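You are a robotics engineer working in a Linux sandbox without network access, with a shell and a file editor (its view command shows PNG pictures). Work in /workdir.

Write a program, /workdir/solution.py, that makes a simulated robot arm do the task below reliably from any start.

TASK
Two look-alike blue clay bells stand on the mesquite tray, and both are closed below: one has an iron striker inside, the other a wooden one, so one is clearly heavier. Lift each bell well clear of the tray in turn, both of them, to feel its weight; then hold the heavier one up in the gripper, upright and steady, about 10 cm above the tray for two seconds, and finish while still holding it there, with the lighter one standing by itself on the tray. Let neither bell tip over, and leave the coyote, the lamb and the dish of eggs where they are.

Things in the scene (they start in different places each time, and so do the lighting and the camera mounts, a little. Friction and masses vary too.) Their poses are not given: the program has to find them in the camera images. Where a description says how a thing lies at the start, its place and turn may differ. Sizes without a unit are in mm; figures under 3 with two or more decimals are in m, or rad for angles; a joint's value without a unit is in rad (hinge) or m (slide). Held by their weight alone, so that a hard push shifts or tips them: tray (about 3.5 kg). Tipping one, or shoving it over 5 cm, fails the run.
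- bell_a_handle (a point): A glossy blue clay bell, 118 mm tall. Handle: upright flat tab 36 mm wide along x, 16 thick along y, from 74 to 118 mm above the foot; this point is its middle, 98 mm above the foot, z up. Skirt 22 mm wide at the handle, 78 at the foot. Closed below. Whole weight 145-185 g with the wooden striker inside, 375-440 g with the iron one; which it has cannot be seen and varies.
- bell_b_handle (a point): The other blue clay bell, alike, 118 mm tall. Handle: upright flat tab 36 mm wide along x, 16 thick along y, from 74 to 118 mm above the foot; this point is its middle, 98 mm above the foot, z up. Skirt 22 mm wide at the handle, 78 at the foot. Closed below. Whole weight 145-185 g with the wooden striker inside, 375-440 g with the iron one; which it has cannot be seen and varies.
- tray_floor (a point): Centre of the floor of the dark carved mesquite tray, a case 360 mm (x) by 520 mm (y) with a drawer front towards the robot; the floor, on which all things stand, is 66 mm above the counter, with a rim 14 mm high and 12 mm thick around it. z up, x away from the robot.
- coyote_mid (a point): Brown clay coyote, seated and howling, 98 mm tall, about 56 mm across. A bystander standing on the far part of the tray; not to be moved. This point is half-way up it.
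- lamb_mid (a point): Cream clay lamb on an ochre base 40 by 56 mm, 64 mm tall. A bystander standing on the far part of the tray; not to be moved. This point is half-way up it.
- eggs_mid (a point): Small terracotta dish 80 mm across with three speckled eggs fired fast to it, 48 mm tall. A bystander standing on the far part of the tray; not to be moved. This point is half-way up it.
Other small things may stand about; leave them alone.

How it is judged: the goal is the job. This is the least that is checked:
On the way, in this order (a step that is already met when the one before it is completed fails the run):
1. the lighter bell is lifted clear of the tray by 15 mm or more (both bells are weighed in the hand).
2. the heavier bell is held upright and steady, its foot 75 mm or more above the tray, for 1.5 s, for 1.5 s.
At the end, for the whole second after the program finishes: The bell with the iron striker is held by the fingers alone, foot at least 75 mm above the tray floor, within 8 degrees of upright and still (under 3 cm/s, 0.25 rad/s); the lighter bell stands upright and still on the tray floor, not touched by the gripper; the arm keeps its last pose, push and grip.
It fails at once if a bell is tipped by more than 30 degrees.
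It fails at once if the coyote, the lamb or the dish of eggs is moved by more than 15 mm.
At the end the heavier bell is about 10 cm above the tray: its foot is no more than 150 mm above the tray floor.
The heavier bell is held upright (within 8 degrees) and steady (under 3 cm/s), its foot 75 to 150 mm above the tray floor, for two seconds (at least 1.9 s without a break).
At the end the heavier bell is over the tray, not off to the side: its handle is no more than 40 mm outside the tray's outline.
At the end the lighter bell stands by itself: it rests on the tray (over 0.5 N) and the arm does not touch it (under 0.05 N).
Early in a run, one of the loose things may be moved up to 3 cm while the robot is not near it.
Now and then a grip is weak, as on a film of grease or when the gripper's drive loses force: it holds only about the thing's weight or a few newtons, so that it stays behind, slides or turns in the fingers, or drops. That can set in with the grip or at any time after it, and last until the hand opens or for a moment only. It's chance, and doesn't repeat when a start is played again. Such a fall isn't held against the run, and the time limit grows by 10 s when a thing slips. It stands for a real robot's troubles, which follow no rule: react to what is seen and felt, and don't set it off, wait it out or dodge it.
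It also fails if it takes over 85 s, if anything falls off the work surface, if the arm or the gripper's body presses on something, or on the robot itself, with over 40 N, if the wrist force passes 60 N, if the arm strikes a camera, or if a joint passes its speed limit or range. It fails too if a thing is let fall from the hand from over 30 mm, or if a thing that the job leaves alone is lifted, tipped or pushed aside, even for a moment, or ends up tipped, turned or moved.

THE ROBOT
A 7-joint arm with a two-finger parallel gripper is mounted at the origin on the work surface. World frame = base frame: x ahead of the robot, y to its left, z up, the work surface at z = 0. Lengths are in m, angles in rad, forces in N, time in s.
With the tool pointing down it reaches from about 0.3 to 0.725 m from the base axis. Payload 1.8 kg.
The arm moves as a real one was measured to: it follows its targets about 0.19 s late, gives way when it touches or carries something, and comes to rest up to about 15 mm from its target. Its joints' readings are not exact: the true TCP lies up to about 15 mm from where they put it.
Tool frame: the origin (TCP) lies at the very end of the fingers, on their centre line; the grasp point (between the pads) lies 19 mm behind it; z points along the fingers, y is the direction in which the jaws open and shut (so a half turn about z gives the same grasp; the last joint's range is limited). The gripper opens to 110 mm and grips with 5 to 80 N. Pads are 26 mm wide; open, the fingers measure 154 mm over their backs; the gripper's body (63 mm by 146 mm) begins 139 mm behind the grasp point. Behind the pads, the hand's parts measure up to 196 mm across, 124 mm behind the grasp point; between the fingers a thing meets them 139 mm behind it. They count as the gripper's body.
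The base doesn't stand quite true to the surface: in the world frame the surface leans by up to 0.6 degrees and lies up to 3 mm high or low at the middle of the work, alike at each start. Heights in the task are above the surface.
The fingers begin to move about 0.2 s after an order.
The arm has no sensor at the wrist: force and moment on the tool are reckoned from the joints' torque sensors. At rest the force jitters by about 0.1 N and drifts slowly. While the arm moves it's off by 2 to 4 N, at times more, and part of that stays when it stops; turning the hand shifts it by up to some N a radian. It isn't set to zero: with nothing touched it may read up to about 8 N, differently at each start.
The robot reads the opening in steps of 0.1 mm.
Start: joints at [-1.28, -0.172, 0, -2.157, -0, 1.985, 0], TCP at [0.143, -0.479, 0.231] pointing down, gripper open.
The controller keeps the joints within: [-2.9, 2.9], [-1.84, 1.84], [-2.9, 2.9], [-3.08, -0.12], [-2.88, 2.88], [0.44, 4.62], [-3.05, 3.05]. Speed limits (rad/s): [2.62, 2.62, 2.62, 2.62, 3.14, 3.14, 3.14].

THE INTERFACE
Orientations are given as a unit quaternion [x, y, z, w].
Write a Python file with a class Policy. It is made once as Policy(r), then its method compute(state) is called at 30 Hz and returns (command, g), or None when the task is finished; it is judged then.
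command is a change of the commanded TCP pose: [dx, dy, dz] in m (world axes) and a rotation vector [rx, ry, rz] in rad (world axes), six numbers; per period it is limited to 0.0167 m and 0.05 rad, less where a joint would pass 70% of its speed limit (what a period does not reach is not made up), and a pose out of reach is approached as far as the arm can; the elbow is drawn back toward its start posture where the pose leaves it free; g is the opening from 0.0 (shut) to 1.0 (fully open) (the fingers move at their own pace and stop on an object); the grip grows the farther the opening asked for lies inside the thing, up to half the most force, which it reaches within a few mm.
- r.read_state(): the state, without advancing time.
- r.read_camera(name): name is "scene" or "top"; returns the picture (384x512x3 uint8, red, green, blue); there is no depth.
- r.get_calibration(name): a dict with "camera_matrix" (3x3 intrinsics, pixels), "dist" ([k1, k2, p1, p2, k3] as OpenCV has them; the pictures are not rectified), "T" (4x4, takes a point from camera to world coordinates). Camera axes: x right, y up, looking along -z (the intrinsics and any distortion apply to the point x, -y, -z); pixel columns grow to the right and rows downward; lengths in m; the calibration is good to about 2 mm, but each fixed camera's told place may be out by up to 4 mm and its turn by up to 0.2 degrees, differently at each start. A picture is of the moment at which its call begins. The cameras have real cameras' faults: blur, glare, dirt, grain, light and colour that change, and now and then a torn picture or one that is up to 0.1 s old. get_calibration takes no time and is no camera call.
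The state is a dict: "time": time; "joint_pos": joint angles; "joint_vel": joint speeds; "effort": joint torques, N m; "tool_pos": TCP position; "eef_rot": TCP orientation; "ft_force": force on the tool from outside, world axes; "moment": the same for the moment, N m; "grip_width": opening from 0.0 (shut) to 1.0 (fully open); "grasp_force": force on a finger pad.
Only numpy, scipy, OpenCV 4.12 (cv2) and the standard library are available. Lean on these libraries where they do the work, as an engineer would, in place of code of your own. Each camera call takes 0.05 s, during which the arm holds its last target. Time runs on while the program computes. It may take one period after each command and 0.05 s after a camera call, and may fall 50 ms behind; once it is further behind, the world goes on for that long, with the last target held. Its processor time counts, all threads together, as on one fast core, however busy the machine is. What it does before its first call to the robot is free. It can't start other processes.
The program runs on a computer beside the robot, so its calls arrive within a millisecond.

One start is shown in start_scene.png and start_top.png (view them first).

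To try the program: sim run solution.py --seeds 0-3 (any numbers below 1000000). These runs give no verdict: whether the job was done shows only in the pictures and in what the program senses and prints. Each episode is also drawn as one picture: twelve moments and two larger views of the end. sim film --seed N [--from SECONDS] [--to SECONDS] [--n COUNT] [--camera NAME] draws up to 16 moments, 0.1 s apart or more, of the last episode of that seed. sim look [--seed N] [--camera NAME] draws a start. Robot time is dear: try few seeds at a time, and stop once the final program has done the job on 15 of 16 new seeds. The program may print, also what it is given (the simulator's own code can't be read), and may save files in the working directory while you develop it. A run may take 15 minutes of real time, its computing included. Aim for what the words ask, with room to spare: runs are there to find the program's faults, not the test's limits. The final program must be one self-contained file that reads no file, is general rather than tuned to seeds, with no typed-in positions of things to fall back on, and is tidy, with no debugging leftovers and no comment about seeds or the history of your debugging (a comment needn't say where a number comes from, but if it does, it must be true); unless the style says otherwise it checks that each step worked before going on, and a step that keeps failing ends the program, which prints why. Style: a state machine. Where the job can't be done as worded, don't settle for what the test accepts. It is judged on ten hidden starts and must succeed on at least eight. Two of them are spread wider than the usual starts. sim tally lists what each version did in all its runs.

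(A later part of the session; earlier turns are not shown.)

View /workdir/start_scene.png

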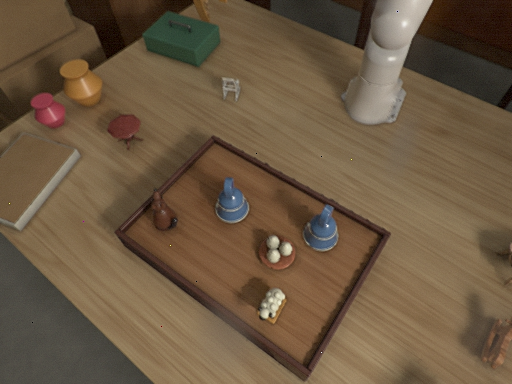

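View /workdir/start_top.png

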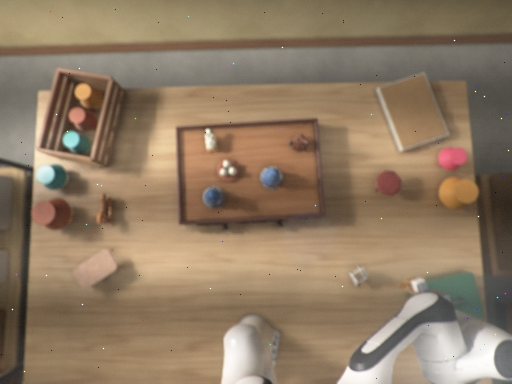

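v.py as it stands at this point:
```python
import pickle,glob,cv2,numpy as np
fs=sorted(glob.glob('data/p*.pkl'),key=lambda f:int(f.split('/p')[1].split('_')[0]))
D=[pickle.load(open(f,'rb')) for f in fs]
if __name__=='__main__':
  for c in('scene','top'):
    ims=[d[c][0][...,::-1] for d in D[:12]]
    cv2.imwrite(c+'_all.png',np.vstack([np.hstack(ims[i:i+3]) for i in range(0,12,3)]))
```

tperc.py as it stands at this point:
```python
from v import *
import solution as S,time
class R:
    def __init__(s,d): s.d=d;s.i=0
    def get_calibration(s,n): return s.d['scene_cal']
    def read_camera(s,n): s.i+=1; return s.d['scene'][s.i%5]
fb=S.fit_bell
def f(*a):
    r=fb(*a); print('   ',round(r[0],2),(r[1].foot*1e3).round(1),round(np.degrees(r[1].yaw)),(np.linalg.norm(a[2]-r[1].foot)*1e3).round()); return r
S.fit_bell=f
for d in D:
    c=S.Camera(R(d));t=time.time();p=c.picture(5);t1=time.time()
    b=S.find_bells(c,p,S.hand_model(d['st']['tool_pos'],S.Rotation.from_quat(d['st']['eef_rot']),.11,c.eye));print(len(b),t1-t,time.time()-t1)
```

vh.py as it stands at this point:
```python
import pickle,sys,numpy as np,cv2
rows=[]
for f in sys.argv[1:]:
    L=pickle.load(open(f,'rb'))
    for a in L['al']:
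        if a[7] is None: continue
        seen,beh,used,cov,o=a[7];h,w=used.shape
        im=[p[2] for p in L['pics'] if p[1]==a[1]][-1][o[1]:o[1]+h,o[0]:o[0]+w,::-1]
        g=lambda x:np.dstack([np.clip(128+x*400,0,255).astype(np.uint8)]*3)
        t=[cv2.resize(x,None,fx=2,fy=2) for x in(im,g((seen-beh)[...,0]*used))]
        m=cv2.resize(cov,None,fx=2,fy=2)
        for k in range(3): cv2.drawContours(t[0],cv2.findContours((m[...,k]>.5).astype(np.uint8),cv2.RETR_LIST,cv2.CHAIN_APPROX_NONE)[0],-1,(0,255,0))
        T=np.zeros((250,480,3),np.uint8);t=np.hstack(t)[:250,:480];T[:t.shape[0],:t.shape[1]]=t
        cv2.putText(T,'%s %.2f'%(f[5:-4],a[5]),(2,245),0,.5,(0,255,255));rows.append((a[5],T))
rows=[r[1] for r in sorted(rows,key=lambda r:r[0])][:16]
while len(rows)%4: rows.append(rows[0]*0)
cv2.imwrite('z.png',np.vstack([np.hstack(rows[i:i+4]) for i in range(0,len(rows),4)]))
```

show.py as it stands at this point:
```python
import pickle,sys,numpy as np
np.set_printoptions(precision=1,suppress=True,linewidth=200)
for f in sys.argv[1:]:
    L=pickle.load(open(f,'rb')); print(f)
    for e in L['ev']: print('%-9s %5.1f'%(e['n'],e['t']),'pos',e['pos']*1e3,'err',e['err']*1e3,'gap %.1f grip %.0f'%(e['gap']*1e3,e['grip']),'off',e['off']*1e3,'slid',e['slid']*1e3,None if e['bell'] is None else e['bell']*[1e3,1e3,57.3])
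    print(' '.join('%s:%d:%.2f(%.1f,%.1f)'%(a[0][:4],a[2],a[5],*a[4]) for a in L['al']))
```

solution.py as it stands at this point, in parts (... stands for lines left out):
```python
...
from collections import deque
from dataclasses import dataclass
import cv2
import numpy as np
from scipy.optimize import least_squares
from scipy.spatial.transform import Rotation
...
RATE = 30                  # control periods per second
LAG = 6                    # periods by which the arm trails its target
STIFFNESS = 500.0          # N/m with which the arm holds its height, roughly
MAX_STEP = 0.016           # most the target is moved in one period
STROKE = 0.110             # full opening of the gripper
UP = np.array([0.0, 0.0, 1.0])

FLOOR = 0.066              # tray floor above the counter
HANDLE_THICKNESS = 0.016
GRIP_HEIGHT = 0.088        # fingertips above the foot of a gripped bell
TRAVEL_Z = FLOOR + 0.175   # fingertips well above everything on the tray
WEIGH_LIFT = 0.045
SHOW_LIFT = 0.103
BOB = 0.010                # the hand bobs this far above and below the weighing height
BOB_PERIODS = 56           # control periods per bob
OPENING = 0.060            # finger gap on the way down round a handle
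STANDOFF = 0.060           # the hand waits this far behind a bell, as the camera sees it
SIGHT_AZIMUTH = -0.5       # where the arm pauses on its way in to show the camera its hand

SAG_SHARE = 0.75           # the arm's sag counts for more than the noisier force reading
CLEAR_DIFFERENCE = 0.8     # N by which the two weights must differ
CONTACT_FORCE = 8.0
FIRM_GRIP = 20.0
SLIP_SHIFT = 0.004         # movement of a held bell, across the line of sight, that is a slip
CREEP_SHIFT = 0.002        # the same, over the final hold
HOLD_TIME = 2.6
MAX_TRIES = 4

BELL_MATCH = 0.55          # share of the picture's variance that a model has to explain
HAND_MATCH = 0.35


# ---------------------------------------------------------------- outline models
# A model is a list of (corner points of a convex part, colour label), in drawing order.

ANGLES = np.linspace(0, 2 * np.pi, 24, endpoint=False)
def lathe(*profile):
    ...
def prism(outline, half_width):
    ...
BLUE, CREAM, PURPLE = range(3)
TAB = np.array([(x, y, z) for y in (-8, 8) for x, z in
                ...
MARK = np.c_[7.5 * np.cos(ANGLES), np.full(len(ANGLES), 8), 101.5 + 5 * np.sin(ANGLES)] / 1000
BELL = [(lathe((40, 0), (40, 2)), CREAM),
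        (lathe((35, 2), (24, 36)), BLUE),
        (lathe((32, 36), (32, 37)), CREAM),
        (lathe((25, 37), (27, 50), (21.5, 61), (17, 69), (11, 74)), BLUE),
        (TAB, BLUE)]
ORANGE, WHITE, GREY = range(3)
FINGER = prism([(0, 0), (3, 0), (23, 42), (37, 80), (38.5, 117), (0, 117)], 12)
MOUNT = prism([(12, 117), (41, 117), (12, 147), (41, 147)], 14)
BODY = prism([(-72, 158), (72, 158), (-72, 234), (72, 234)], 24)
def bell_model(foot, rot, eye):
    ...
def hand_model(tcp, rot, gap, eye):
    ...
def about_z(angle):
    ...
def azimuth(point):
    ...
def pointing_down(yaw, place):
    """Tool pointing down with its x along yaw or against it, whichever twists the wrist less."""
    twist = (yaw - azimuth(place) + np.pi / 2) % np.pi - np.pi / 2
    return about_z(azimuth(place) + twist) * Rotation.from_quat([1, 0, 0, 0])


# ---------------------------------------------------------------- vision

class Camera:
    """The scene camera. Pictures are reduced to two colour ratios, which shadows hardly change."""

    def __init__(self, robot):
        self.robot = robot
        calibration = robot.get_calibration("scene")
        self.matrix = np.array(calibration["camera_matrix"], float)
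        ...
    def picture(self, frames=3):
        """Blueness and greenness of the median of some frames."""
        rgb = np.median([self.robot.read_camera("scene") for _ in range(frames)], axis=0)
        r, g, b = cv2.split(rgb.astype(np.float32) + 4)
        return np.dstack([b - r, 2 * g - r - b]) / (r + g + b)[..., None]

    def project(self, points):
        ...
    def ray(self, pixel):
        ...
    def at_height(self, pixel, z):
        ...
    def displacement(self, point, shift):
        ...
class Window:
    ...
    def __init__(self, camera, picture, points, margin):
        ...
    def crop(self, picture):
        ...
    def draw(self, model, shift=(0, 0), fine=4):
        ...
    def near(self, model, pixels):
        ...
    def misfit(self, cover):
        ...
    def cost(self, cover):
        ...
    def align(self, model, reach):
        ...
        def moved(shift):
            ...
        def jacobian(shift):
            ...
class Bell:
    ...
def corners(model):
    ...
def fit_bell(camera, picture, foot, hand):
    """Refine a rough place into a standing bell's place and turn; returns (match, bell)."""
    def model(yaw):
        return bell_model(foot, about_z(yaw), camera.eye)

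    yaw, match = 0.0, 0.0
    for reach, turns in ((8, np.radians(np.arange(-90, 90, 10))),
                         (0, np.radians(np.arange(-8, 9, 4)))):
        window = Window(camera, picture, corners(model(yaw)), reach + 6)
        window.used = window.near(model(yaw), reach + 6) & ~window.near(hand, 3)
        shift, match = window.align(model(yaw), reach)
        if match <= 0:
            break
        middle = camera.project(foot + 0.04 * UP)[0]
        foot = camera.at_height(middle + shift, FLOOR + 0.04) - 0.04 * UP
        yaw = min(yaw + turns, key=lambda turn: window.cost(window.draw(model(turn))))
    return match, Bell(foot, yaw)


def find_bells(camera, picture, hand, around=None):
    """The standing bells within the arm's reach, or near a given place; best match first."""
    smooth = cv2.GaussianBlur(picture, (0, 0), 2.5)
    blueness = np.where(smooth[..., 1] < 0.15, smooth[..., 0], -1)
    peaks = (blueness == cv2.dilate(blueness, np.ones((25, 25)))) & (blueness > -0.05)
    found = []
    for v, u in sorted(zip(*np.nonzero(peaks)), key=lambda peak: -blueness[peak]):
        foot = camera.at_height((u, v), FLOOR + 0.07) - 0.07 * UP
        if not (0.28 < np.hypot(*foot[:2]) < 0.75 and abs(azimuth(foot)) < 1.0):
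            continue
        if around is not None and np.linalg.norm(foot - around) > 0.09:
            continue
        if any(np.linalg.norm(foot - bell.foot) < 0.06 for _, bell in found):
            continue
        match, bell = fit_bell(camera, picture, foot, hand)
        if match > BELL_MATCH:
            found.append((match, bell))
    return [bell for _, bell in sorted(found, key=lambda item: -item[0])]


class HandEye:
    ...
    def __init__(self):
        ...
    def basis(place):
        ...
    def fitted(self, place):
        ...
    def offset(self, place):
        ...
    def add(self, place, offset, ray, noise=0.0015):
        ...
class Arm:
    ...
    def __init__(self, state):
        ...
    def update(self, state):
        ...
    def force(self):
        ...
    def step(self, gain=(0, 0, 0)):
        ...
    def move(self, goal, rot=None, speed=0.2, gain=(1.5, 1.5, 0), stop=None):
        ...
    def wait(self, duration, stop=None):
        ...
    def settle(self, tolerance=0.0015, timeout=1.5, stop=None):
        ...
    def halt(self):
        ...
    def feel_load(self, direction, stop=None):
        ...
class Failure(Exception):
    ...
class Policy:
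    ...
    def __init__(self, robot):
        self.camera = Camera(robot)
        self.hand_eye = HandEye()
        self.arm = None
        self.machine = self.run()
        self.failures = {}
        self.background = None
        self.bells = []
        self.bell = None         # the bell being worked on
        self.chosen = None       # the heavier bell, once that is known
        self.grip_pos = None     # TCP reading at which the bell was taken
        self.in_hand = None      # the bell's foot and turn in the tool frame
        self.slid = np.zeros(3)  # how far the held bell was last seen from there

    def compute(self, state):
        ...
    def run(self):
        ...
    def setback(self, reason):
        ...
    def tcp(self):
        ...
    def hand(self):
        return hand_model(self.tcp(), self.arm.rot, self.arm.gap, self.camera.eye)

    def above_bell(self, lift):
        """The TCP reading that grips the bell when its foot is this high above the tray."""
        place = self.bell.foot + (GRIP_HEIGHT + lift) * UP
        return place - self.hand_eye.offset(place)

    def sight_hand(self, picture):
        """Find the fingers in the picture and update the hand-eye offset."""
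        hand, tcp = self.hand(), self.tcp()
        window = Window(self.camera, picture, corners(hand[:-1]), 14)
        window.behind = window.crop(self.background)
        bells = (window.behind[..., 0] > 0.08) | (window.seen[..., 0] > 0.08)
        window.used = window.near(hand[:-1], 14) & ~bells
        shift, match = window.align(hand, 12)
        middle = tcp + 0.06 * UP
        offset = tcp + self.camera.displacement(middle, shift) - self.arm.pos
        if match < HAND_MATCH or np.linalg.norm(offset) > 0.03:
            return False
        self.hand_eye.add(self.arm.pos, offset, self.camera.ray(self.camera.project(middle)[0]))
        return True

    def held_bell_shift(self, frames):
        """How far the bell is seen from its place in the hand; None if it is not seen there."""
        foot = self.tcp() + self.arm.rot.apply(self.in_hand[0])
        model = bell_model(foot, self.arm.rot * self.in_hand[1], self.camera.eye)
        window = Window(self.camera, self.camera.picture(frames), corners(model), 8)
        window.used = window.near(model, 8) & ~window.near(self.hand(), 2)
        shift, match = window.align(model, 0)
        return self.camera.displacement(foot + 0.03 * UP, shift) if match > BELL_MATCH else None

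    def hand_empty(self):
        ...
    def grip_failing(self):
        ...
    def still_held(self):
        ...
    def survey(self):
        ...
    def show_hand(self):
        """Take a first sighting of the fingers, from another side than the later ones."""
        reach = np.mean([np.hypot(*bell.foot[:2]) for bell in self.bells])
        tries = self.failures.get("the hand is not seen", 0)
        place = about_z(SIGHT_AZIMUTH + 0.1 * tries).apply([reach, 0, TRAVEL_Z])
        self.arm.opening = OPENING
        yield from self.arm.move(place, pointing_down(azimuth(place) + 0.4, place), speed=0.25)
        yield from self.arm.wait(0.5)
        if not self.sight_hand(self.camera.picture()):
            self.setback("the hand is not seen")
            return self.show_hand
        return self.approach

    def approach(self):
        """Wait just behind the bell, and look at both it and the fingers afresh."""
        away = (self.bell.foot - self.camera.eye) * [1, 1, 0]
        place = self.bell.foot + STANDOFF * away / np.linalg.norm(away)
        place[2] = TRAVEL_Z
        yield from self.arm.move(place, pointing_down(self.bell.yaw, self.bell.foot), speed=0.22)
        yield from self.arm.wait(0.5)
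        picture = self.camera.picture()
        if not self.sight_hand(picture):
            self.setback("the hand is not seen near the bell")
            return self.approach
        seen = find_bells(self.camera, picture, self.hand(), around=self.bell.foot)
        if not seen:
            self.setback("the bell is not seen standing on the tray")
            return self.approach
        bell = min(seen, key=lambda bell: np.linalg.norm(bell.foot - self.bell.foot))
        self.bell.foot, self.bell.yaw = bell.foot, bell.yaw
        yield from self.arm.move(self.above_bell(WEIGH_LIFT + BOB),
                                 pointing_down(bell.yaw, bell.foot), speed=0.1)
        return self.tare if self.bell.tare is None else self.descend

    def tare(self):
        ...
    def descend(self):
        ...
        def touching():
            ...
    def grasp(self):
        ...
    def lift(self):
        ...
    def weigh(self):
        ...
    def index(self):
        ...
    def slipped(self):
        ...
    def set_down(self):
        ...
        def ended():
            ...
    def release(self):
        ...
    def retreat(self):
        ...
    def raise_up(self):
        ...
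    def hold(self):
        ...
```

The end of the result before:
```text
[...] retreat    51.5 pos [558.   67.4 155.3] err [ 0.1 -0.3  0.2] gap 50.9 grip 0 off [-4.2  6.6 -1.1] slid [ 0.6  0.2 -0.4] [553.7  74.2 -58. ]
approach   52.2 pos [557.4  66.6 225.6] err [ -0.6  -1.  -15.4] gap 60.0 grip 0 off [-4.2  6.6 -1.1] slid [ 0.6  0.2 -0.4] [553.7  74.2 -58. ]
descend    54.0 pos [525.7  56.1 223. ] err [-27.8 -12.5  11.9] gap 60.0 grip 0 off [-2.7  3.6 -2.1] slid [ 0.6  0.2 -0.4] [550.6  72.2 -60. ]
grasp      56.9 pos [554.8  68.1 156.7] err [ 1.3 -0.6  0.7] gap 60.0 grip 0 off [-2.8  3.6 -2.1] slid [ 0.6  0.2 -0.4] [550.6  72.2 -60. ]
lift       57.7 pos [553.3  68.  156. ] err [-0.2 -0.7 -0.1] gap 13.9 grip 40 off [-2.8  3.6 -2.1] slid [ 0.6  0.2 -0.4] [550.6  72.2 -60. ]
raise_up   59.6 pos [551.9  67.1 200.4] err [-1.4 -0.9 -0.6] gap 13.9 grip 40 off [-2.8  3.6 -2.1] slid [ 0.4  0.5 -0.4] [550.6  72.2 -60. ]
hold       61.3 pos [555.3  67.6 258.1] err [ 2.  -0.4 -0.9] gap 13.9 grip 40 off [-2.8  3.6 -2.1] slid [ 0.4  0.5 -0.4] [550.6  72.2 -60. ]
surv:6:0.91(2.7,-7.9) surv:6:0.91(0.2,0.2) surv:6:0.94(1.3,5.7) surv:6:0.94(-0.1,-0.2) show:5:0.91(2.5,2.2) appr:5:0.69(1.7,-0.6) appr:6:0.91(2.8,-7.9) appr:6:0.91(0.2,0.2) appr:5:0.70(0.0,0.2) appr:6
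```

```bash
cd /workdir; cat > tri.py <<'E'
from v import *
import solution as S
class R:
    def __init__(s,d,c): s.d=d;s.i=0;s.c=c
    def get_calibration(s,n): return s.d[s.c+'_cal']
    def read_camera(s,n): s.i+=1; return s.d[s.c][s.i%5]
Z=[]
for d in D:
    c=S.Camera(R(d,'scene'));t=S.Camera(R(d,'top'));h=S.hand_model(d['st']['tool_pos'],S.Rotation.from_quat(d['st']['eef_rot']),.11,c.eye)
    for b in S.find_bells(c,c.picture(5),h):
        m,b2=S.fit_bell(t,t.picture(5),b.foot,h)
        p,q=b.foot+.04*S.UP,b2.foot+.04*S.UP
        r1,r2=p-c.eye,q-t.eye;r1/=r1[2];r2/=r2[2]
        dz=np.linalg.lstsq((r1-r2)[:2,None],(q-p)[:2],rcond=None)[0][0];Z.append(dz);print(b.foot.round(3),round(m,2),round(dz*1e3,1))
print(np.mean(Z),np.std(Z))
E
python tri.py
cat > yaw.py <<'E'
import pickle,glob,numpy as np,cv2,solution as S
from scipy.spatial.transform import Rotation as Rot
C=[]
for f in glob.glob('logs/*.pkl')+glob.glob('old/*.pkl'):
    L=pickle.load(open(f,'rb')); ev=L['ev']
    for i,e in enumerate(ev):
        if e['n']!='release': continue
        st=min(L['st'],key=lambda s:abs(s['time']-e['t'])); x=Rot.from_quat(st['eef_rot']).apply([1,0,0])
        ts=sorted({p[1] for p in L['pics'] if p[0]=='approach' and p[1]>e['t']})
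        if not ts: continue
        st=min(L['st'],key=lambda s:abs(s['time']-ts[0]))
        C.append((L['cal'],[p[2] for p in L['pics'] if p[1]==ts[0]],st,np.r_[e['bell'][:2],S.FLOOR],np.arctan2(x[1],x[0])))
class R:
    def __init__(s,c): s.c=c;s.i=0
    def get_calibration(s,n): return s.c[0]
    def read_camera(s,n): s.i+=1; return s.c[1][s.i%3]
def cases():
  for c in C:
    cam=S.Camera(R(c));st=c[2];h=S.hand_model(st['tool_pos'],Rot.from_quat(st['eef_rot']),.06,cam.eye)
    yield cam,cam.picture(),h,c[3],c[4]
if __name__=='__main__':
  E=[]
  for cam,p,h,foot,y in cases():
    b=S.find_bells(cam,p,h,foot)[0]; e=(np.degrees(b.yaw-y)+90)%180-90;E.append(e)
    print('truth %.0f facing %.0f err %.0f'%(np.degrees(y),(np.degrees(y-S.azimuth(cam.eye-foot)))%180,e))
  print(np.std(E),np.mean(E),np.abs(E).max())
E
python yaw.py
```

```text
[ 0.479 -0.118  0.066] 0.95 17.2
[0.534 0.116 0.066] 0.83 18.6
[ 0.489 -0.046  0.066] 0.96 5.6
[0.433 0.238 0.066] 0.95 4.3
[ 0.472 -0.067  0.066] 0.96 8.6
[0.53  0.177 0.066] 0.94 9.6
[ 0.56  -0.145  0.066] 0.96 5.2
[0.556 0.078 0.066] 0.95 3.0
[ 0.496 -0.205  0.066] 0.95 3.3
[0.426 0.073 0.066] 0.96 5.8
[0.454 0.062 0.066] 0.96 8.4
[ 0.445 -0.105  0.066] 0.97 8.1
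[0.425 0.005 0.066] 0.98 6.4
[0.395 0.299 0.066] 0.94 3.3
[ 0.482 -0.089  0.066] 0.96 -0.3
[0.522 0.213 0.066] 0.93 -5.8
[0.488 0.151 0.066] 0.95 0.1
[ 0.426 -0.084  0.066] 0.97 1.9
[ 0.471 -0.129  0.066] 0.94 11.7
[0.52  0.174 0.066] 0.87 14.5
[0.495 0.019 0.066] 0.97 2.9
[ 0.474 -0.122  0.066] 0.97 2.1
[ 0.456 -0.009  0.066] 0.83 -0.3
[0.407 0.276 0.066] 0.88 3.7
0.005742678641596437 0.005574401990272249
truth -54 facing 101 err -2
truth -38 facing 110 err -8
truth -46 facing 102 err -8
truth 10 facing 137 err 6
truth -58 facing 89 err -2
truth -4 facing 167 err 4
truth 46 facing 4 err -2
truth 14 facing 19 err -4
truth -10 facing 140 err 4
4.807978541359829 -1.3068514388577153 8.05888350866968
```

```bash
cd /workdir; python - <<'E'
s=open('solution.py').read()
def rep(a,b):
    global s
    assert s.count(a)==1,a
    s=s.replace(a,b)
rep("FLOOR = 0.066              # tray floor above the counter","FLOOR = 0.066 + 0.003      # tray floor above the counter, which itself lies a little high")
rep("GRIP_HEIGHT = 0.088","GRIP_HEIGHT = 0.086")
rep("SLIP_SHIFT = 0.004 ","SLIP_SHIFT = 0.005 ")
rep("MAX_TRIES = 4","MAX_TRIES = 5")
rep("HAND_MATCH = 0.35","HAND_MATCH = 0.3")
rep('''"""The scene camera. Pictures are reduced to two colour ratios, which shadows hardly change."""''','''"""The scene camera and its geometry."""''')
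rep('''"""Blueness and greenness of the median of some frames."""''','''"""Blueness, greenness and (weakly) brightness of the median of some frames."""''')
rep("return np.dstack([b - r, 2 * g - r - b]) / (r + g + b)[..., None]","total = r + g + b\n        return np.dstack([(b - r) / total, (2 * g - r - b) / total, 0.08 * np.log(total)])")
rep("window = Window(camera, picture, corners(model(yaw)), reach + 6)","window = Window(camera, picture[..., :2], corners(model(yaw)), reach + 6)")
rep("Window(self.camera, self.camera.picture(frames), corners(model), 8)","Window(self.camera, self.camera.picture(frames)[..., :2], corners(model), 8)")
rep("for reach, turns in ((8,","for reach, turns in ((12,")
rep('''    return [bell for _, bell in sorted(found, key=lambda item: -item[0])]
''','''    bells = []
    for _, bell in sorted(found, key=lambda item: -item[0]):
        if all(np.linalg.norm(bell.foot - other.foot) > 0.06 for other in bells):
            bells.append(bell)
    return bells
''')
rep('''        if any(np.linalg.norm(foot - bell.foot) < 0.06 for _, bell in found):
            continue
''','')
rep('''        away = (self.bell.foot - self.camera.eye) * [1, 1, 0]
        place = self.bell.foot + STANDOFF * away / np.linalg.norm(away)
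        place[2] = TRAVEL_Z
        yield from self.arm.move(place, pointing_down(self.bell.yaw, self.bell.foot), speed=0.22)
''','''        rot = pointing_down(self.bell.yaw, self.bell.foot)
        yield from self.arm.move(self.viewing_place(rot), rot, speed=0.22)
''')
rep('''        if not self.sight_hand(picture):
            self.setback("the hand is not seen near the bell")
            return self.approach
        seen = find_bells(self.camera, picture, self.hand(), around=self.bell.foot)
        if not seen:
            self.setback("the bell is not seen standing on the tray")
            return self.approach
        bell = min(seen, key=lambda bell: np.linalg.norm(bell.foot - self.bell.foot))
''','''        hand_seen = self.sight_hand(picture)
        seen = [bell for bell in find_bells(self.camera, picture, self.hand(), self.bell.foot)
                if np.linalg.norm(bell.foot - self.bell.foot) < 0.07]
        if not (hand_seen and seen):
            self.setback("the bell is not seen standing on the tray" if hand_seen
                         else "the hand is not seen")
            self.sidestep += 0.08
            return self.approach
        self.sidestep = 0.0
        bell = seen[0]
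''')
rep('''        tries = self.failures.get("the hand is not seen", 0)
        place = about_z(SIGHT_AZIMUTH + 0.1 * tries).apply([reach, 0, TRAVEL_Z])
''','''        place = about_z(SIGHT_AZIMUTH + self.sidestep).apply([reach, 0, TRAVEL_Z])
''')
rep('''            self.setback("the hand is not seen")
            return self.show_hand
''','''            self.setback("the hand is not seen")
            self.sidestep += 0.08
            return self.show_hand
        self.sidestep = 0.0
''')
rep('''        self.background = None
''','''        self.background = None   # the picture without the arm
        self.sidestep = 0.0      # turn about the base for another view after a failed look
''')
rep('''    def sight_hand(self, picture):''','''    def viewing_place(self, rot):
        """A place for the TCP behind the bell at which both fingers are in the picture."""
        away = (self.bell.foot - self.camera.eye) * [1, 1, 0]
        behind = self.bell.foot + STANDOFF * away / np.linalg.norm(away)
        behind[2] = TRAVEL_Z
        inward = -np.sign(azimuth(behind))
        for turn in self.sidestep + np.arange(0, 0.4, 0.04):
            place = about_z(inward * turn).apply(behind)
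            fingers = hand_model(place, rot, OPENING, self.camera.eye)[:-1]
            pixels = self.camera.project(corners(fingers))
            if np.all((pixels > 0) & (pixels < self.background.shape[1::-1])):
                return place
        return behind

    def sight_hand(self, picture):''')
rep('''        yield from self.arm.move(self.above_bell(WEIGH_LIFT + BOB),
                                 pointing_down(bell.yaw, bell.foot), speed=0.1)
''','''        yield from self.arm.move(self.above_bell(WEIGH_LIFT + BOB),
                                 pointing_down(bell.yaw, bell.foot), speed=0.12)
''')
open('solution.py','w').write(s)
E
mkdir -p old; mv logs/* old/; python yaw.py | tail -1; python tperc.py | grep -v "^ "; cat solution.py hook.py > dev.py; sim run dev.py --seeds 8-15 | grep -v drawn; python vh.py logs/*
```

View /workdir/z.png

```text
6.929914053587589 -1.9735181055243818 12.05888350866968
2 0.06089162826538086 0.4272332191467285
2 0.030607223510742188 0.6004436016082764
2 0.03829383850097656 0.3082890510559082
2 0.030972003936767578 0.41997241973876953
2 0.029540538787841797 0.46684718132019043
2 0.03411674499511719 0.26345205307006836
2 0.03075861930847168 0.413055419921875
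2 0.03853106498718262 0.2839040756225586
2 0.03552055358886719 0.39467859268188477
2 0.03289604187011719 0.41474485397338867
2 0.03249073028564453 0.27387166023254395
2 0.028434276580810547 0.27269649505615234
seed 8: ran (51.35 s, 0.65 s of it while the program computed)
  peaks (forces smoothed over 0.04 s; joint_speed as a share of its limit): {'wrist_N': 4.64, 'joint_speed': 0.22}
  printed:
    17.0 s: bell 1 weighs 4.14 N.
    34.2 s: bell 2 weighs 1.72 N.
    50.0 s: holding bell 1, the heavier one.
    logs/2261.pkl
seed 9: ran (41.43 s, 0.71 s of it while the program computed)
  peaks (forces smoothed over 0.04 s; joint_speed as a share of its limit): {'wrist_N': 4.57, 'joint_speed': 0.21}
  printed:
    17.0 s: bell 1 weighs 1.62 N.
    35.6 s: bell 2 weighs 3.97 N.
    40.0 s: holding bell 2, the heavier one.
    logs/2262.pkl
seed 10: ran (50.04 s, 0.61 s of it while the program computed)
  peaks (forces smoothed over 0.04 s; joint_speed as a share of its limit): {'wrist_N': 4.7, 'joint_speed': 0.22}
  printed:
    16.1 s: bell 1 weighs 4.07 N.
    32.8 s: bell 2 weighs 1.52 N.
    48.6 s: holding bell 1, the heavier one.
    logs/2265.pkl
seed 11: ran (52.92 s, 0.68 s of it while the program computed)
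  peaks (forces smoothed over 0.04 s; joint_speed as a share of its limit): {'wrist_N': 4.78, 'joint_speed': 0.44}
  printed:
    17.6 s: bell 1 weighs 4.07 N.
    35.0 s: bell 2 weighs 1.80 N.
    51.5 s: holding bell 1, the heavier one.
    logs/2263.pkl
seed 12: ran (46.57 s, 0.73 s of it while the program computed)
  peaks (forces smoothed over 0.04 s; joint_speed as a share of its limit): {'wrist_N': 4.75, 'joint_speed': 0.56}
  printed:
    16.5 s: bell 1 weighs 1.66 N.
    29.3 s: the fingers have no firm grip on the flats of the handle; trying again.
    40.8 s: bell 2 weighs 3.58 N.
    45.2 s: holding bell 2, the heavier one.
    logs/8667.pkl
seed 13: ran (53.26 s, 0.46 s of it while the program computed)
  peaks (forces smoothed over 0.04 s; joint_speed as a share of its limit): {'wrist_N': 5.64, 'joint_speed': 0.49}
  printed:
    14.7 s: the bell slipped in the fingers; trying again.
    28.3 s: bell 1 weighs 1.59 N.
    47.5 s: bell 2 weighs 3.73 N.
    51.9 s: holding bell 2, the heavier one.
    logs/11764.pkl
seed 14: ran (51.98 s, 0.41 s of it while the program computed)
  peaks (forces smoothed over 0.04 s; joint_speed as a share of its limit): {'wrist_N': 4.79, 'joint_speed': 0.22}
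  printed:
    17.1 s: bell 1 weighs 3.96 N.
    34.3 s: bell 2 weighs 1.87 N.
    50.6 s: holding bell 1, the heavier one.
    logs/11821.pkl
seed 15: ran (50.61 s, 0.68 s of it while the program computed)
  peaks (forces smoothed over 0.04 s; joint_speed as a share of its limit): {'wrist_N': 4.56, 'joint_speed': 0.53}
  printed:
    16.2 s: bell 1 weighs 4.08 N.
    33.1 s: bell 2 weighs 1.27 N.
    49.3 s: holding bell 1, the heavier one.
    logs/12661.pkl
8 run
```

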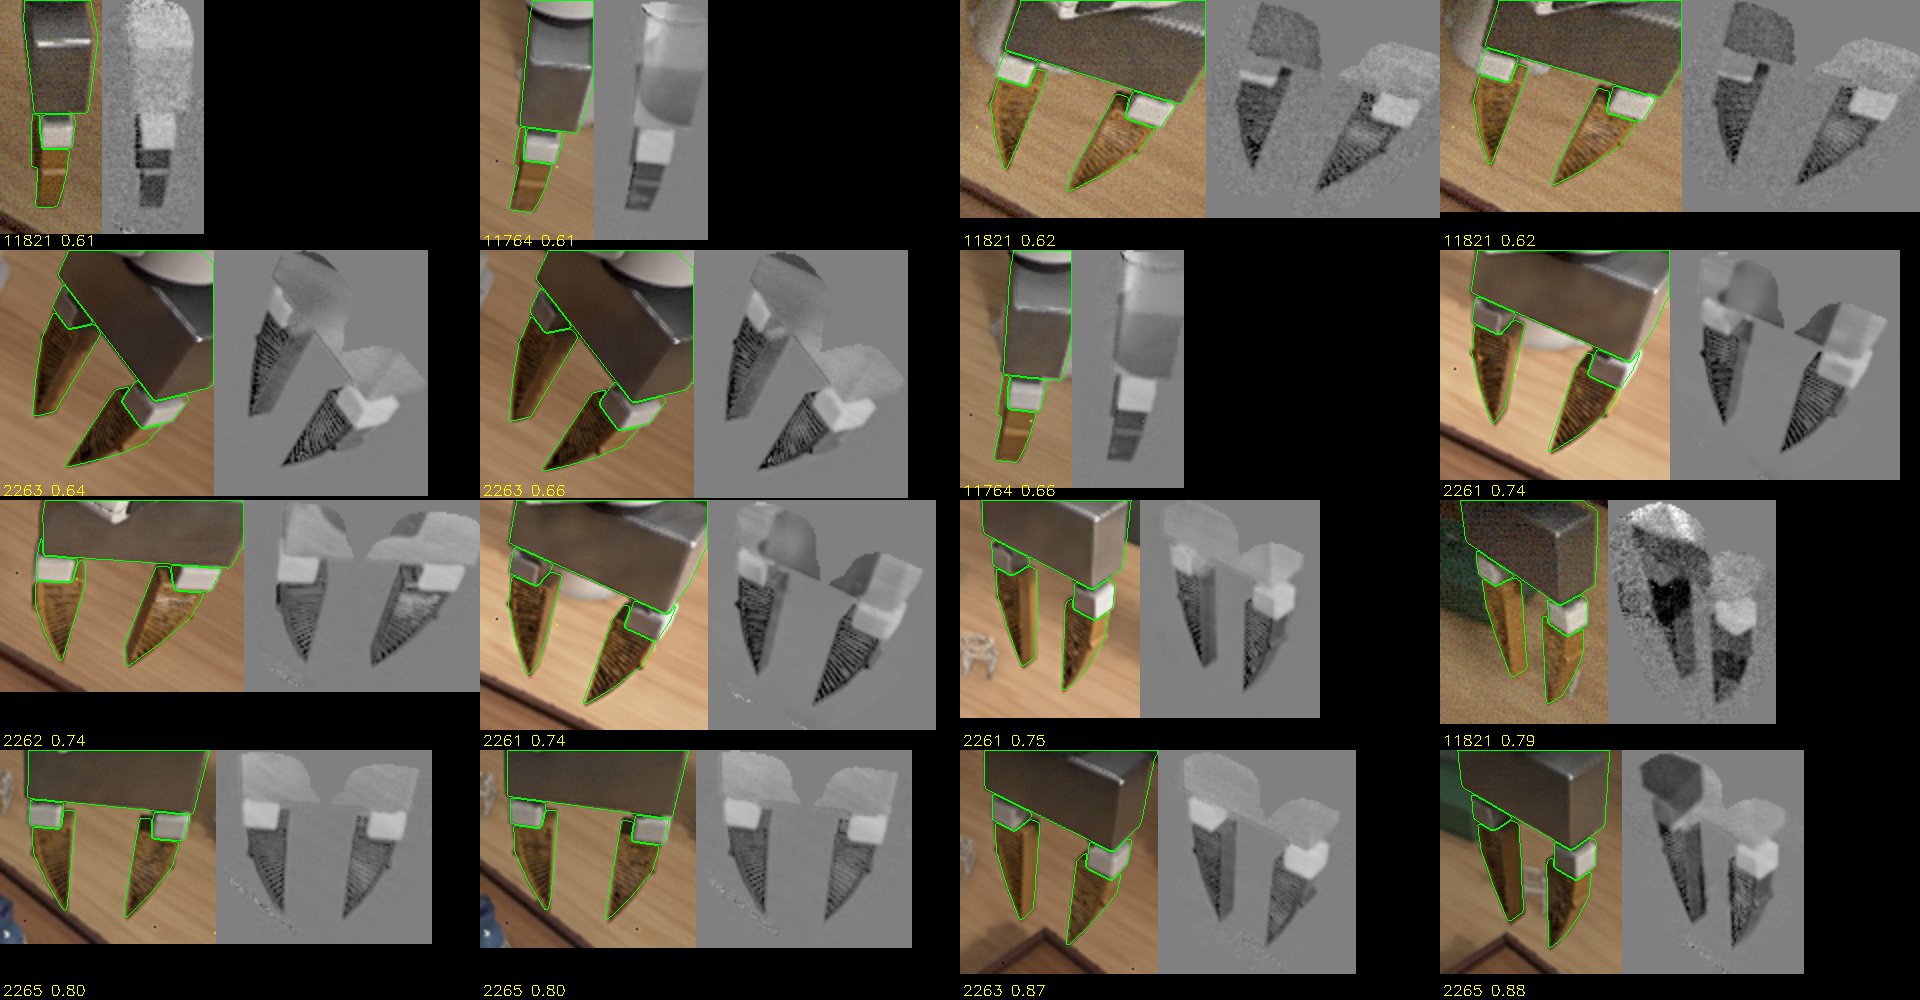

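```bash
cd /workdir; python show.py logs/11764.pkl | cut -c1-220 | head -16
python - <<'E'
import pickle,numpy as np
np.set_printoptions(precision=1,suppress=True,linewidth=200)
L=pickle.load(open('logs/11764.pkl','rb'))
for s in L['st'][::3]:
    if 12.5<s['time']<18.5: print(s['n'],round(s['time'],1),s['tool_pos']*1e3,round(s['sent'][2]*1e3,1),round(s['grip_width']*110,1),round(s['grasp_force'],1),s['ft_force'])
E
sed -i "s/        ts=sorted.*/        nx=[j for j in range(i,len(ev)-1) if ev[j]['n']=='approach' and np.linalg.norm(ev[j]['bell'][:2]-e['bell'][:2])<.02]\n        ts=sorted({p[1] for p in L['pics'] if p[0]=='approach' and p[1]>(ev[nx[0]]['t'] if nx else e['t'])})/" yaw.py
cat > yaw2.py <<'E'
from yaw import *
out=[]
for cam,p,h,foot,y in cases():
    b=S.find_bells(cam,p,h,foot)[0]; r=[b.yaw]
    for ch,free,w in((2,0,1),(2,1,1),(3,1,1),(2,1,2.5)):
        q=p[...,:ch].copy(); q[...,1]*=w
        M=lambda t:S.bell_model(b.foot,S.about_z(t),cam.eye)
        top=[(b.foot+S.lathe((19,84),(19,118)),0)]
        W=S.Window(cam,q,top[0][0],6);W.used=W.near(top,3)&~W.near(h,3)
        ts=b.yaw+np.radians(np.arange(-24,25,4))
        r.append(max(ts,key=lambda t:W.align(M(t),0)[1]) if free else min(ts,key=lambda t:W.cost(W.draw(M(t)))))
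    e=(np.degrees(np.array(r)-y)+90)%180-90;out.append(e);print('facing %.0f'%((np.degrees(y-S.azimuth(cam.eye-foot)))%180),e.round())
print(np.sqrt(np.mean(np.square(out),0)))
E
python yaw2.py
```

```bash
cd /workdir; sim film --seed 13 --from 13 --to 19 --n 12
```

```text
logs/11764.pkl
survey      0.0 pos [ 143.5 -479.4  231.8] err [0. 0. 0.] gap 110.0 grip 0 off [0. 0. 0.] slid [0. 0. 0.] None
show_hand   0.0 pos [ 143.5 -479.4  231.8] err [0. 0. 0.] gap 110.0 grip 0 off [0. 0. 0.] slid [0. 0. 0.] [465.  120.1 -64. ]
approach    2.5 pos [ 452.7 -243.7  239.9] err [ 1.5  2.8 -4.1] gap 60.0 grip 0 off [-2.5  6.  -3.7] slid [0. 0. 0.] [465.  120.1 -64. ]
tare        5.6 pos [435.6 108.7 223.1] err [-34.   -4.6  11.1] gap 60.0 grip 0 off [-4.5  6.9 -2. ] slid [0. 0. 0.] [464.9 120.2 -64. ]
descend     8.8 pos [465.3 118.4 193.6] err [-4.2  5.1 -8.4] gap 60.0 grip 0 off [-4.6  6.9 -2. ] slid [0. 0. 0.] [464.9 120.2 -64. ]
grasp      10.3 pos [469.  113.3 155.5] err [-0.5 -0.  -1.4] gap 60.0 grip 0 off [-4.5  7.  -2. ] slid [0. 0. 0.] [464.9 120.2 -64. ]
lift       11.1 pos [470.  113.5 155.2] err [ 0.5  0.2 -1.7] gap 14.0 grip 40 off [-4.5  7.  -2. ] slid [0. 0. 0.] [464.9 120.2 -64. ]
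weigh      13.2 pos [470.1 113.5 198.9] err [ 0.1  0.  -1.3] gap 14.0 grip 40 off [-4.5  7.  -2. ] slid [-0.   0.7 -0.1] [464.9 120.2 -64. ]
slipped    14.6 pos [465.3 111.9 204.1] err [-4.7 -1.6 13.6] gap 15.2 grip 15 off [-4.5  7.  -2. ] slid [-0.   0.7 -0.1] [464.9 120.2 -64. ]
set_down   14.7 pos [464.9 111.7 203.3] err [-5.2 -1.7 -0.8] gap 15.2 grip 13 off [-4.5  7.  -2. ] slid [-0.   0.7 -0.1] [464.9 120.2 -64. ]
release    16.9 pos [471.4 113.8 160.6] err [1.4 0.3 0. ] gap 13.7 grip 40 off [-4.5  7.  -2. ] slid [-0.   0.7 -0.1] [464.9 120.2 -64. ]
retreat    17.3 pos [471.3 113.8 160.1] err [ 1.2  0.3 -0.4] gap 55.0 grip 0 off [-4.5  7.  -2. ] slid [-0.   0.7 -0.1] [464.9 120.2 -64. ]
approach   18.0 pos [475.1 115.1 220.3] err [  5.    1.7 -23.7] gap 60.0 grip 0 off [-4.5  6.9 -2. ] slid [-0.   0.7 -0.1] [464.9 120.2 -64. ]
descend    19.6 pos [436.4 105.6 221.6] err [-31.7  -6.6   9.5] gap 60.0 grip 0 off [-4.3  6.8 -2. ] slid [-0.   0.7 -0.1] [463.8 118.9 -70. ]
grasp      22.6 pos [470.1 112.5 158. ] err [2.  0.4 0.9] gap 60.0 grip 0 off [-4.3  6.8 -2. ] slid [-0.   0.7 -0.1] [463.8 118.9 -70. ]
lift 12.6 [470.  113.4 190.4] 204.9 14.0 39.9 [-0.8  7.1 -0.4]
lift 12.7 [469.7 113.3 191.4] 206.1 14.0 39.9 [ 0.2  6.4 -0.8]
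lift 12.8 [469.6 113.4 192.6] 207.4 14.0 39.9 [-0.7  6.5 -1. ]
lift 12.8 [469.7 113.4 194. ] 208.6 14.0 39.9 [-1.1  5.8  0.2]
lift 12.9 [469.8 113.5 195.4] 209.9 14.0 39.9 [-1.5  5.9  1. ]
lift 13.1 [469.9 113.5 196.7] 210.9 14.0 39.9 [-1.4  6.1  1.3]
lift 13.2 [470.  113.5 197.9] 211.6 14.0 39.9 [-1.9  5.8  0.8]
weigh 13.2 [470.1 113.5 198.9] 213.0 14.0 39.9 [-1.5  5.   1.3]
weigh 13.4 [470.2 113.5 200.1] 216.2 14.0 39.9 [-0.9  4.9  1. ]
weigh 13.5 [470.1 113.5 201. ] 218.9 14.0 39.9 [-0.7  5.2  0.9]
weigh 13.6 [470.  113.5 203. ] 220.9 14.0 39.9 [-1.2  4.6  0.6]
weigh 13.7 [470.2 113.5 205.8] 221.8 14.0 39.9 [-0.9  5.6  1.1]
weigh 13.8 [470.4 113.6 208.5] 221.6 14.0 39.9 [-0.7  6.3  0.6]
weigh 13.9 [470.5 113.6 210.2] 220.3 14.0 39.9 [-1.   6.1  0.1]
weigh 14.0 [470.5 113.6 210.7] 218.1 14.0 39.9 [-1.3  6.  -0. ]
weigh 14.1 [470.5 113.5 210.7] 215.2 14.0 39.9 [-1.5  5.9 -0.2]
weigh 14.2 [470.5 113.5 210.7] 211.9 14.0 39.9 [-1.3  5.9 -0.2]
weigh 14.3 [470.5 113.4 210.6] 208.6 14.0 39.9 [-1.2  5.6  0. ]
weigh 14.4 [469.6 113.1 209.7] 205.6 14.0 39.9 [-0.1  6.8  0.2]
weigh 14.5 [467.9 112.6 207.6] 203.4 14.0 39.9 [ 0.6  7.2 -0.8]
weigh 14.6 [465.9 112.  204.9] 202.1 14.8 22.7 [ 1.4  6.2 -2.1]
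set_down 14.7 [464.5 111.6 202.5] 215.0 13.7 40.0 [ 1.4  5.5 -2. ]
set_down 14.8 [464.5 111.7 202.4] 211.5 13.7 40.0 [ 0.9  4.6 -0.6]
set_down 14.9 [465.5 112.1 203.5] 205.5 13.7 40.0 [-0.6  5.5 -0.4]
set_down 15.0 [465.6 112.2 203.6] 197.9 13.7 40.0 [-0.9  5.4 -0.5]
set_down 15.1 [465.8 112.3 203. ] 190.0 13.7 40.0 [-1.   5.6  0.5]
set_down 15.2 [466.9 112.4 199.5] 182.8 13.7 40.0 [-0.7  6.9  0.3]
set_down 15.3 [467.8 112.5 192.7] 177.6 13.7 40.0 [0.3 6.6 0.8]
set_down 15.4 [468.  112.6 184.5] 175.0 13.7 40.0 [-0.3  6.6  1.5]
set_down 15.5 [468.1 112.6 177.3] 174.3 13.7 40.0 [-0.7  6.7  1. ]
set_down 15.6 [468.1 112.7 172.7] 172.0 13.7 40.0 [-1.   5.  -0.2]
set_down 15.7 [468.6 113.  170.9] 168.8 13.7 40.0 [-1.3  5.4  0.3]
set_down 15.8 [469.3 113.2 169.9] 166.4 13.7 40.0 [-0.1  5.6  0.3]
set_down 15.9 [469.8 113.3 168.3] 165.4 13.7 40.0 [-0.4  6.2  1.4]
set_down 16.0 [469.8 113.3 166.1] 164.2 13.7 40.0 [-1.5  5.7  0.2]
set_down 16.1 [469.7 113.3 164.2] 162.9 13.7 40.0 [-0.3  5.1  0.1]
set_down 16.2 [469.8 113.3 162.8] 161.7 13.7 40.0 [-0.2  5.3  0.2]
set_down 16.3 [469.9 113.4 161.7] 160.4 13.7 40.0 [-0.8  5.   0.2]
set_down 16.4 [469.9 113.4 160.8] 159.2 13.7 40.0 [-1.7  4.9  3.2]
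set_down 16.5 [470.4 113.6 160.7] 157.9 13.7 40.0 [-1.   5.4  2.8]
set_down 16.6 [470.8 113.7 160.7] 156.7 13.7 40.0 [-1.2  5.3  3.7]
set_down 16.7 [471.1 113.8 160.6] 155.4 13.7 40.0 [-0.7  5.3  4.7]
set_down 16.8 [471.3 113.8 160.6] 154.2 13.7 40.0 [-1.2  5.5  5.6]
set_down 16.9 [471.4 113.8 160.6] 152.9 13.7 40.0 [-1.4  5.3  6.8]
release 17.0 [471.4 113.8 160.5] 159.3 13.7 40.0 [-1.6  5.1  7.8]
release 17.1 [471.5 113.8 160.6] 159.3 13.7 40.0 [-1.   5.1  5.9]
release 17.2 [471.4 113.8 160.5] 159.3 27.9 0.0 [0.3 5.7 2.6]
retreat 17.3 [471.3 113.8 160.1] 159.7 55.0 0.0 [0.  6.2 2. ]
retreat 17.4 [471.1 113.7 159.9] 165.9 59.4 0.0 [-0.2  6.3  2.4]
retreat 17.5 [471.1 113.7 159.9] 178.4 59.9 0.0 [-0.1  6.3  2.4]
retreat 17.6 [471.4 113.9 160.7] 195.1 60.0 0.0 [-0.6  5.8  1.4]
retreat 17.7 [473.4 114.6 166. ] 212.8 60.0 0.0 [-0.2  5.6 -0.4]
retreat 17.8 [474.3 115.  178.3] 228.3 60.0 0.0 [-0.7  4.7 -0.9]
retreat 17.9 [474.9 115.2 196. ] 238.9 60.0 0.0 [-1.5  6.4  2. ]
retreat 18.0 [475.1 115.2 214.6] 242.7 60.0 0.0 [-1.9  5.   1.5]
approach 18.1 [474.8 114.9 229.6] 242.7 60.0 0.0 [0.5 5.8 3. ]
approach 18.2 [473.5 114.4 237.6] 242.7 60.0 0.0 [-0.3  5.   2.8]
approach 18.3 [467.8 112.9 239.7] 242.7 60.0 0.0 [1.1 6.9 1.8]
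approach 18.4 [455.2 109.9 238.9] 242.7 60.0 0.0 [0.3 6.9 1.6]
facing 96 [-6. -6. -6. -6. -2.]
facing 90 [0. 0. 0. 0. 0.]
facing 180 [0. 0. 0. 0. 0.]
facing 139 [12. 12. 12. 12. 12.]
facing 163 [4. 4. 4. 4. 4.]
facing 139 [8. 8. 8. 8. 8.]
facing 13 [-4. -4. -4. -4. -4.]
facing 135 [4. 4. 4. 4. 4.]
facing 169 [-0.  4.  4.  4.  4.]
facing 122 [0. 8. 8. 8. 8.]
facing 142 [4. 4. 4. 4. 4.]
facing 144 [4. 4. 4. 4. 4.]
facing 148 [6. 2. 2. 2. 2.]
facing 5 [-2. -2. -2. -2. -2.]
facing 99 [-10.  -6.  -6.  -6.  -2.]
facing 101 [-2. -2. -2. -2.  2.]
facing 110 [-8. -8. -8. -8. -4.]
facing 102 [-10. -10. -10. -10. -10.]
facing 137 [10.  6.  6.  6.  6.]
facing 89 [-2. -2.  2.  2. -2.]
facing 167 [4. 4. 4. 4. 4.]
facing 4 [-6. -6. -6. -6. -6.]
facing 19 [-8. -8. -4. -4. -8.]
facing 140 [6. 6. 6. 6. 6.]
[6.08498069 5.80466522 5.63965402 5.63965402 5.38780108]
```

```text
picture: /workdir/pics/part_0_13.png
```

```bash
cd /workdir; cat > yaw3.py <<'E'
from yaw import *
CS=[(c,S.find_bells(c[0],c[1],c[2],c[3])[0]) for c in cases()]
for hw,ht,my in((18,8,8),(17,8,8),(17,7,7),(16,8,8),(16,7,7),(17,7,8.5),(17,8,9),(16,7,9),(17,6,7),(15,7,8)):
    S.BELL[-1]=(np.array([(x,y,z) for y in(-ht,ht) for x,z in [(-hw,74),(hw,74)]+[(hw*np.cos(a),100+18*np.sin(a)) for a in S.ANGLES[:13]]])/1000,0); S.MARK[:,1]=my/1000
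    r=[S.fit_bell(c[0],c[1],b.foot,c[2]) for c,b in CS]
    e=np.array([(np.degrees(q[1].yaw-c[4])+90)%180-90 for q,(c,b) in zip(r,CS)])
    print(hw,ht,my,np.sqrt(np.mean(e**2)).round(1),np.abs(e).max().round(),np.mean([q[0] for q in r]).round(4))
E
OMP_NUM_THREADS=1 python yaw3.py
```

View /workdir/pics/part_0_13.png

```text
18 8 8 5.5 12.0 0.9183
17 8 8 4.0 10.0 0.9228
17 7 7 3.0 6.0 0.9244
16 8 8 3.5 10.0 0.9246
16 7 7 4.2 10.0 0.9256
17 7 8.5 3.6 8.0 0.9246
17 8 9 4.4 10.0 0.9218
16 7 9 4.4 10.0 0.9255
17 6 7 5.4 10.0 0.9246
15 7 8 5.5 10.0 0.925
```

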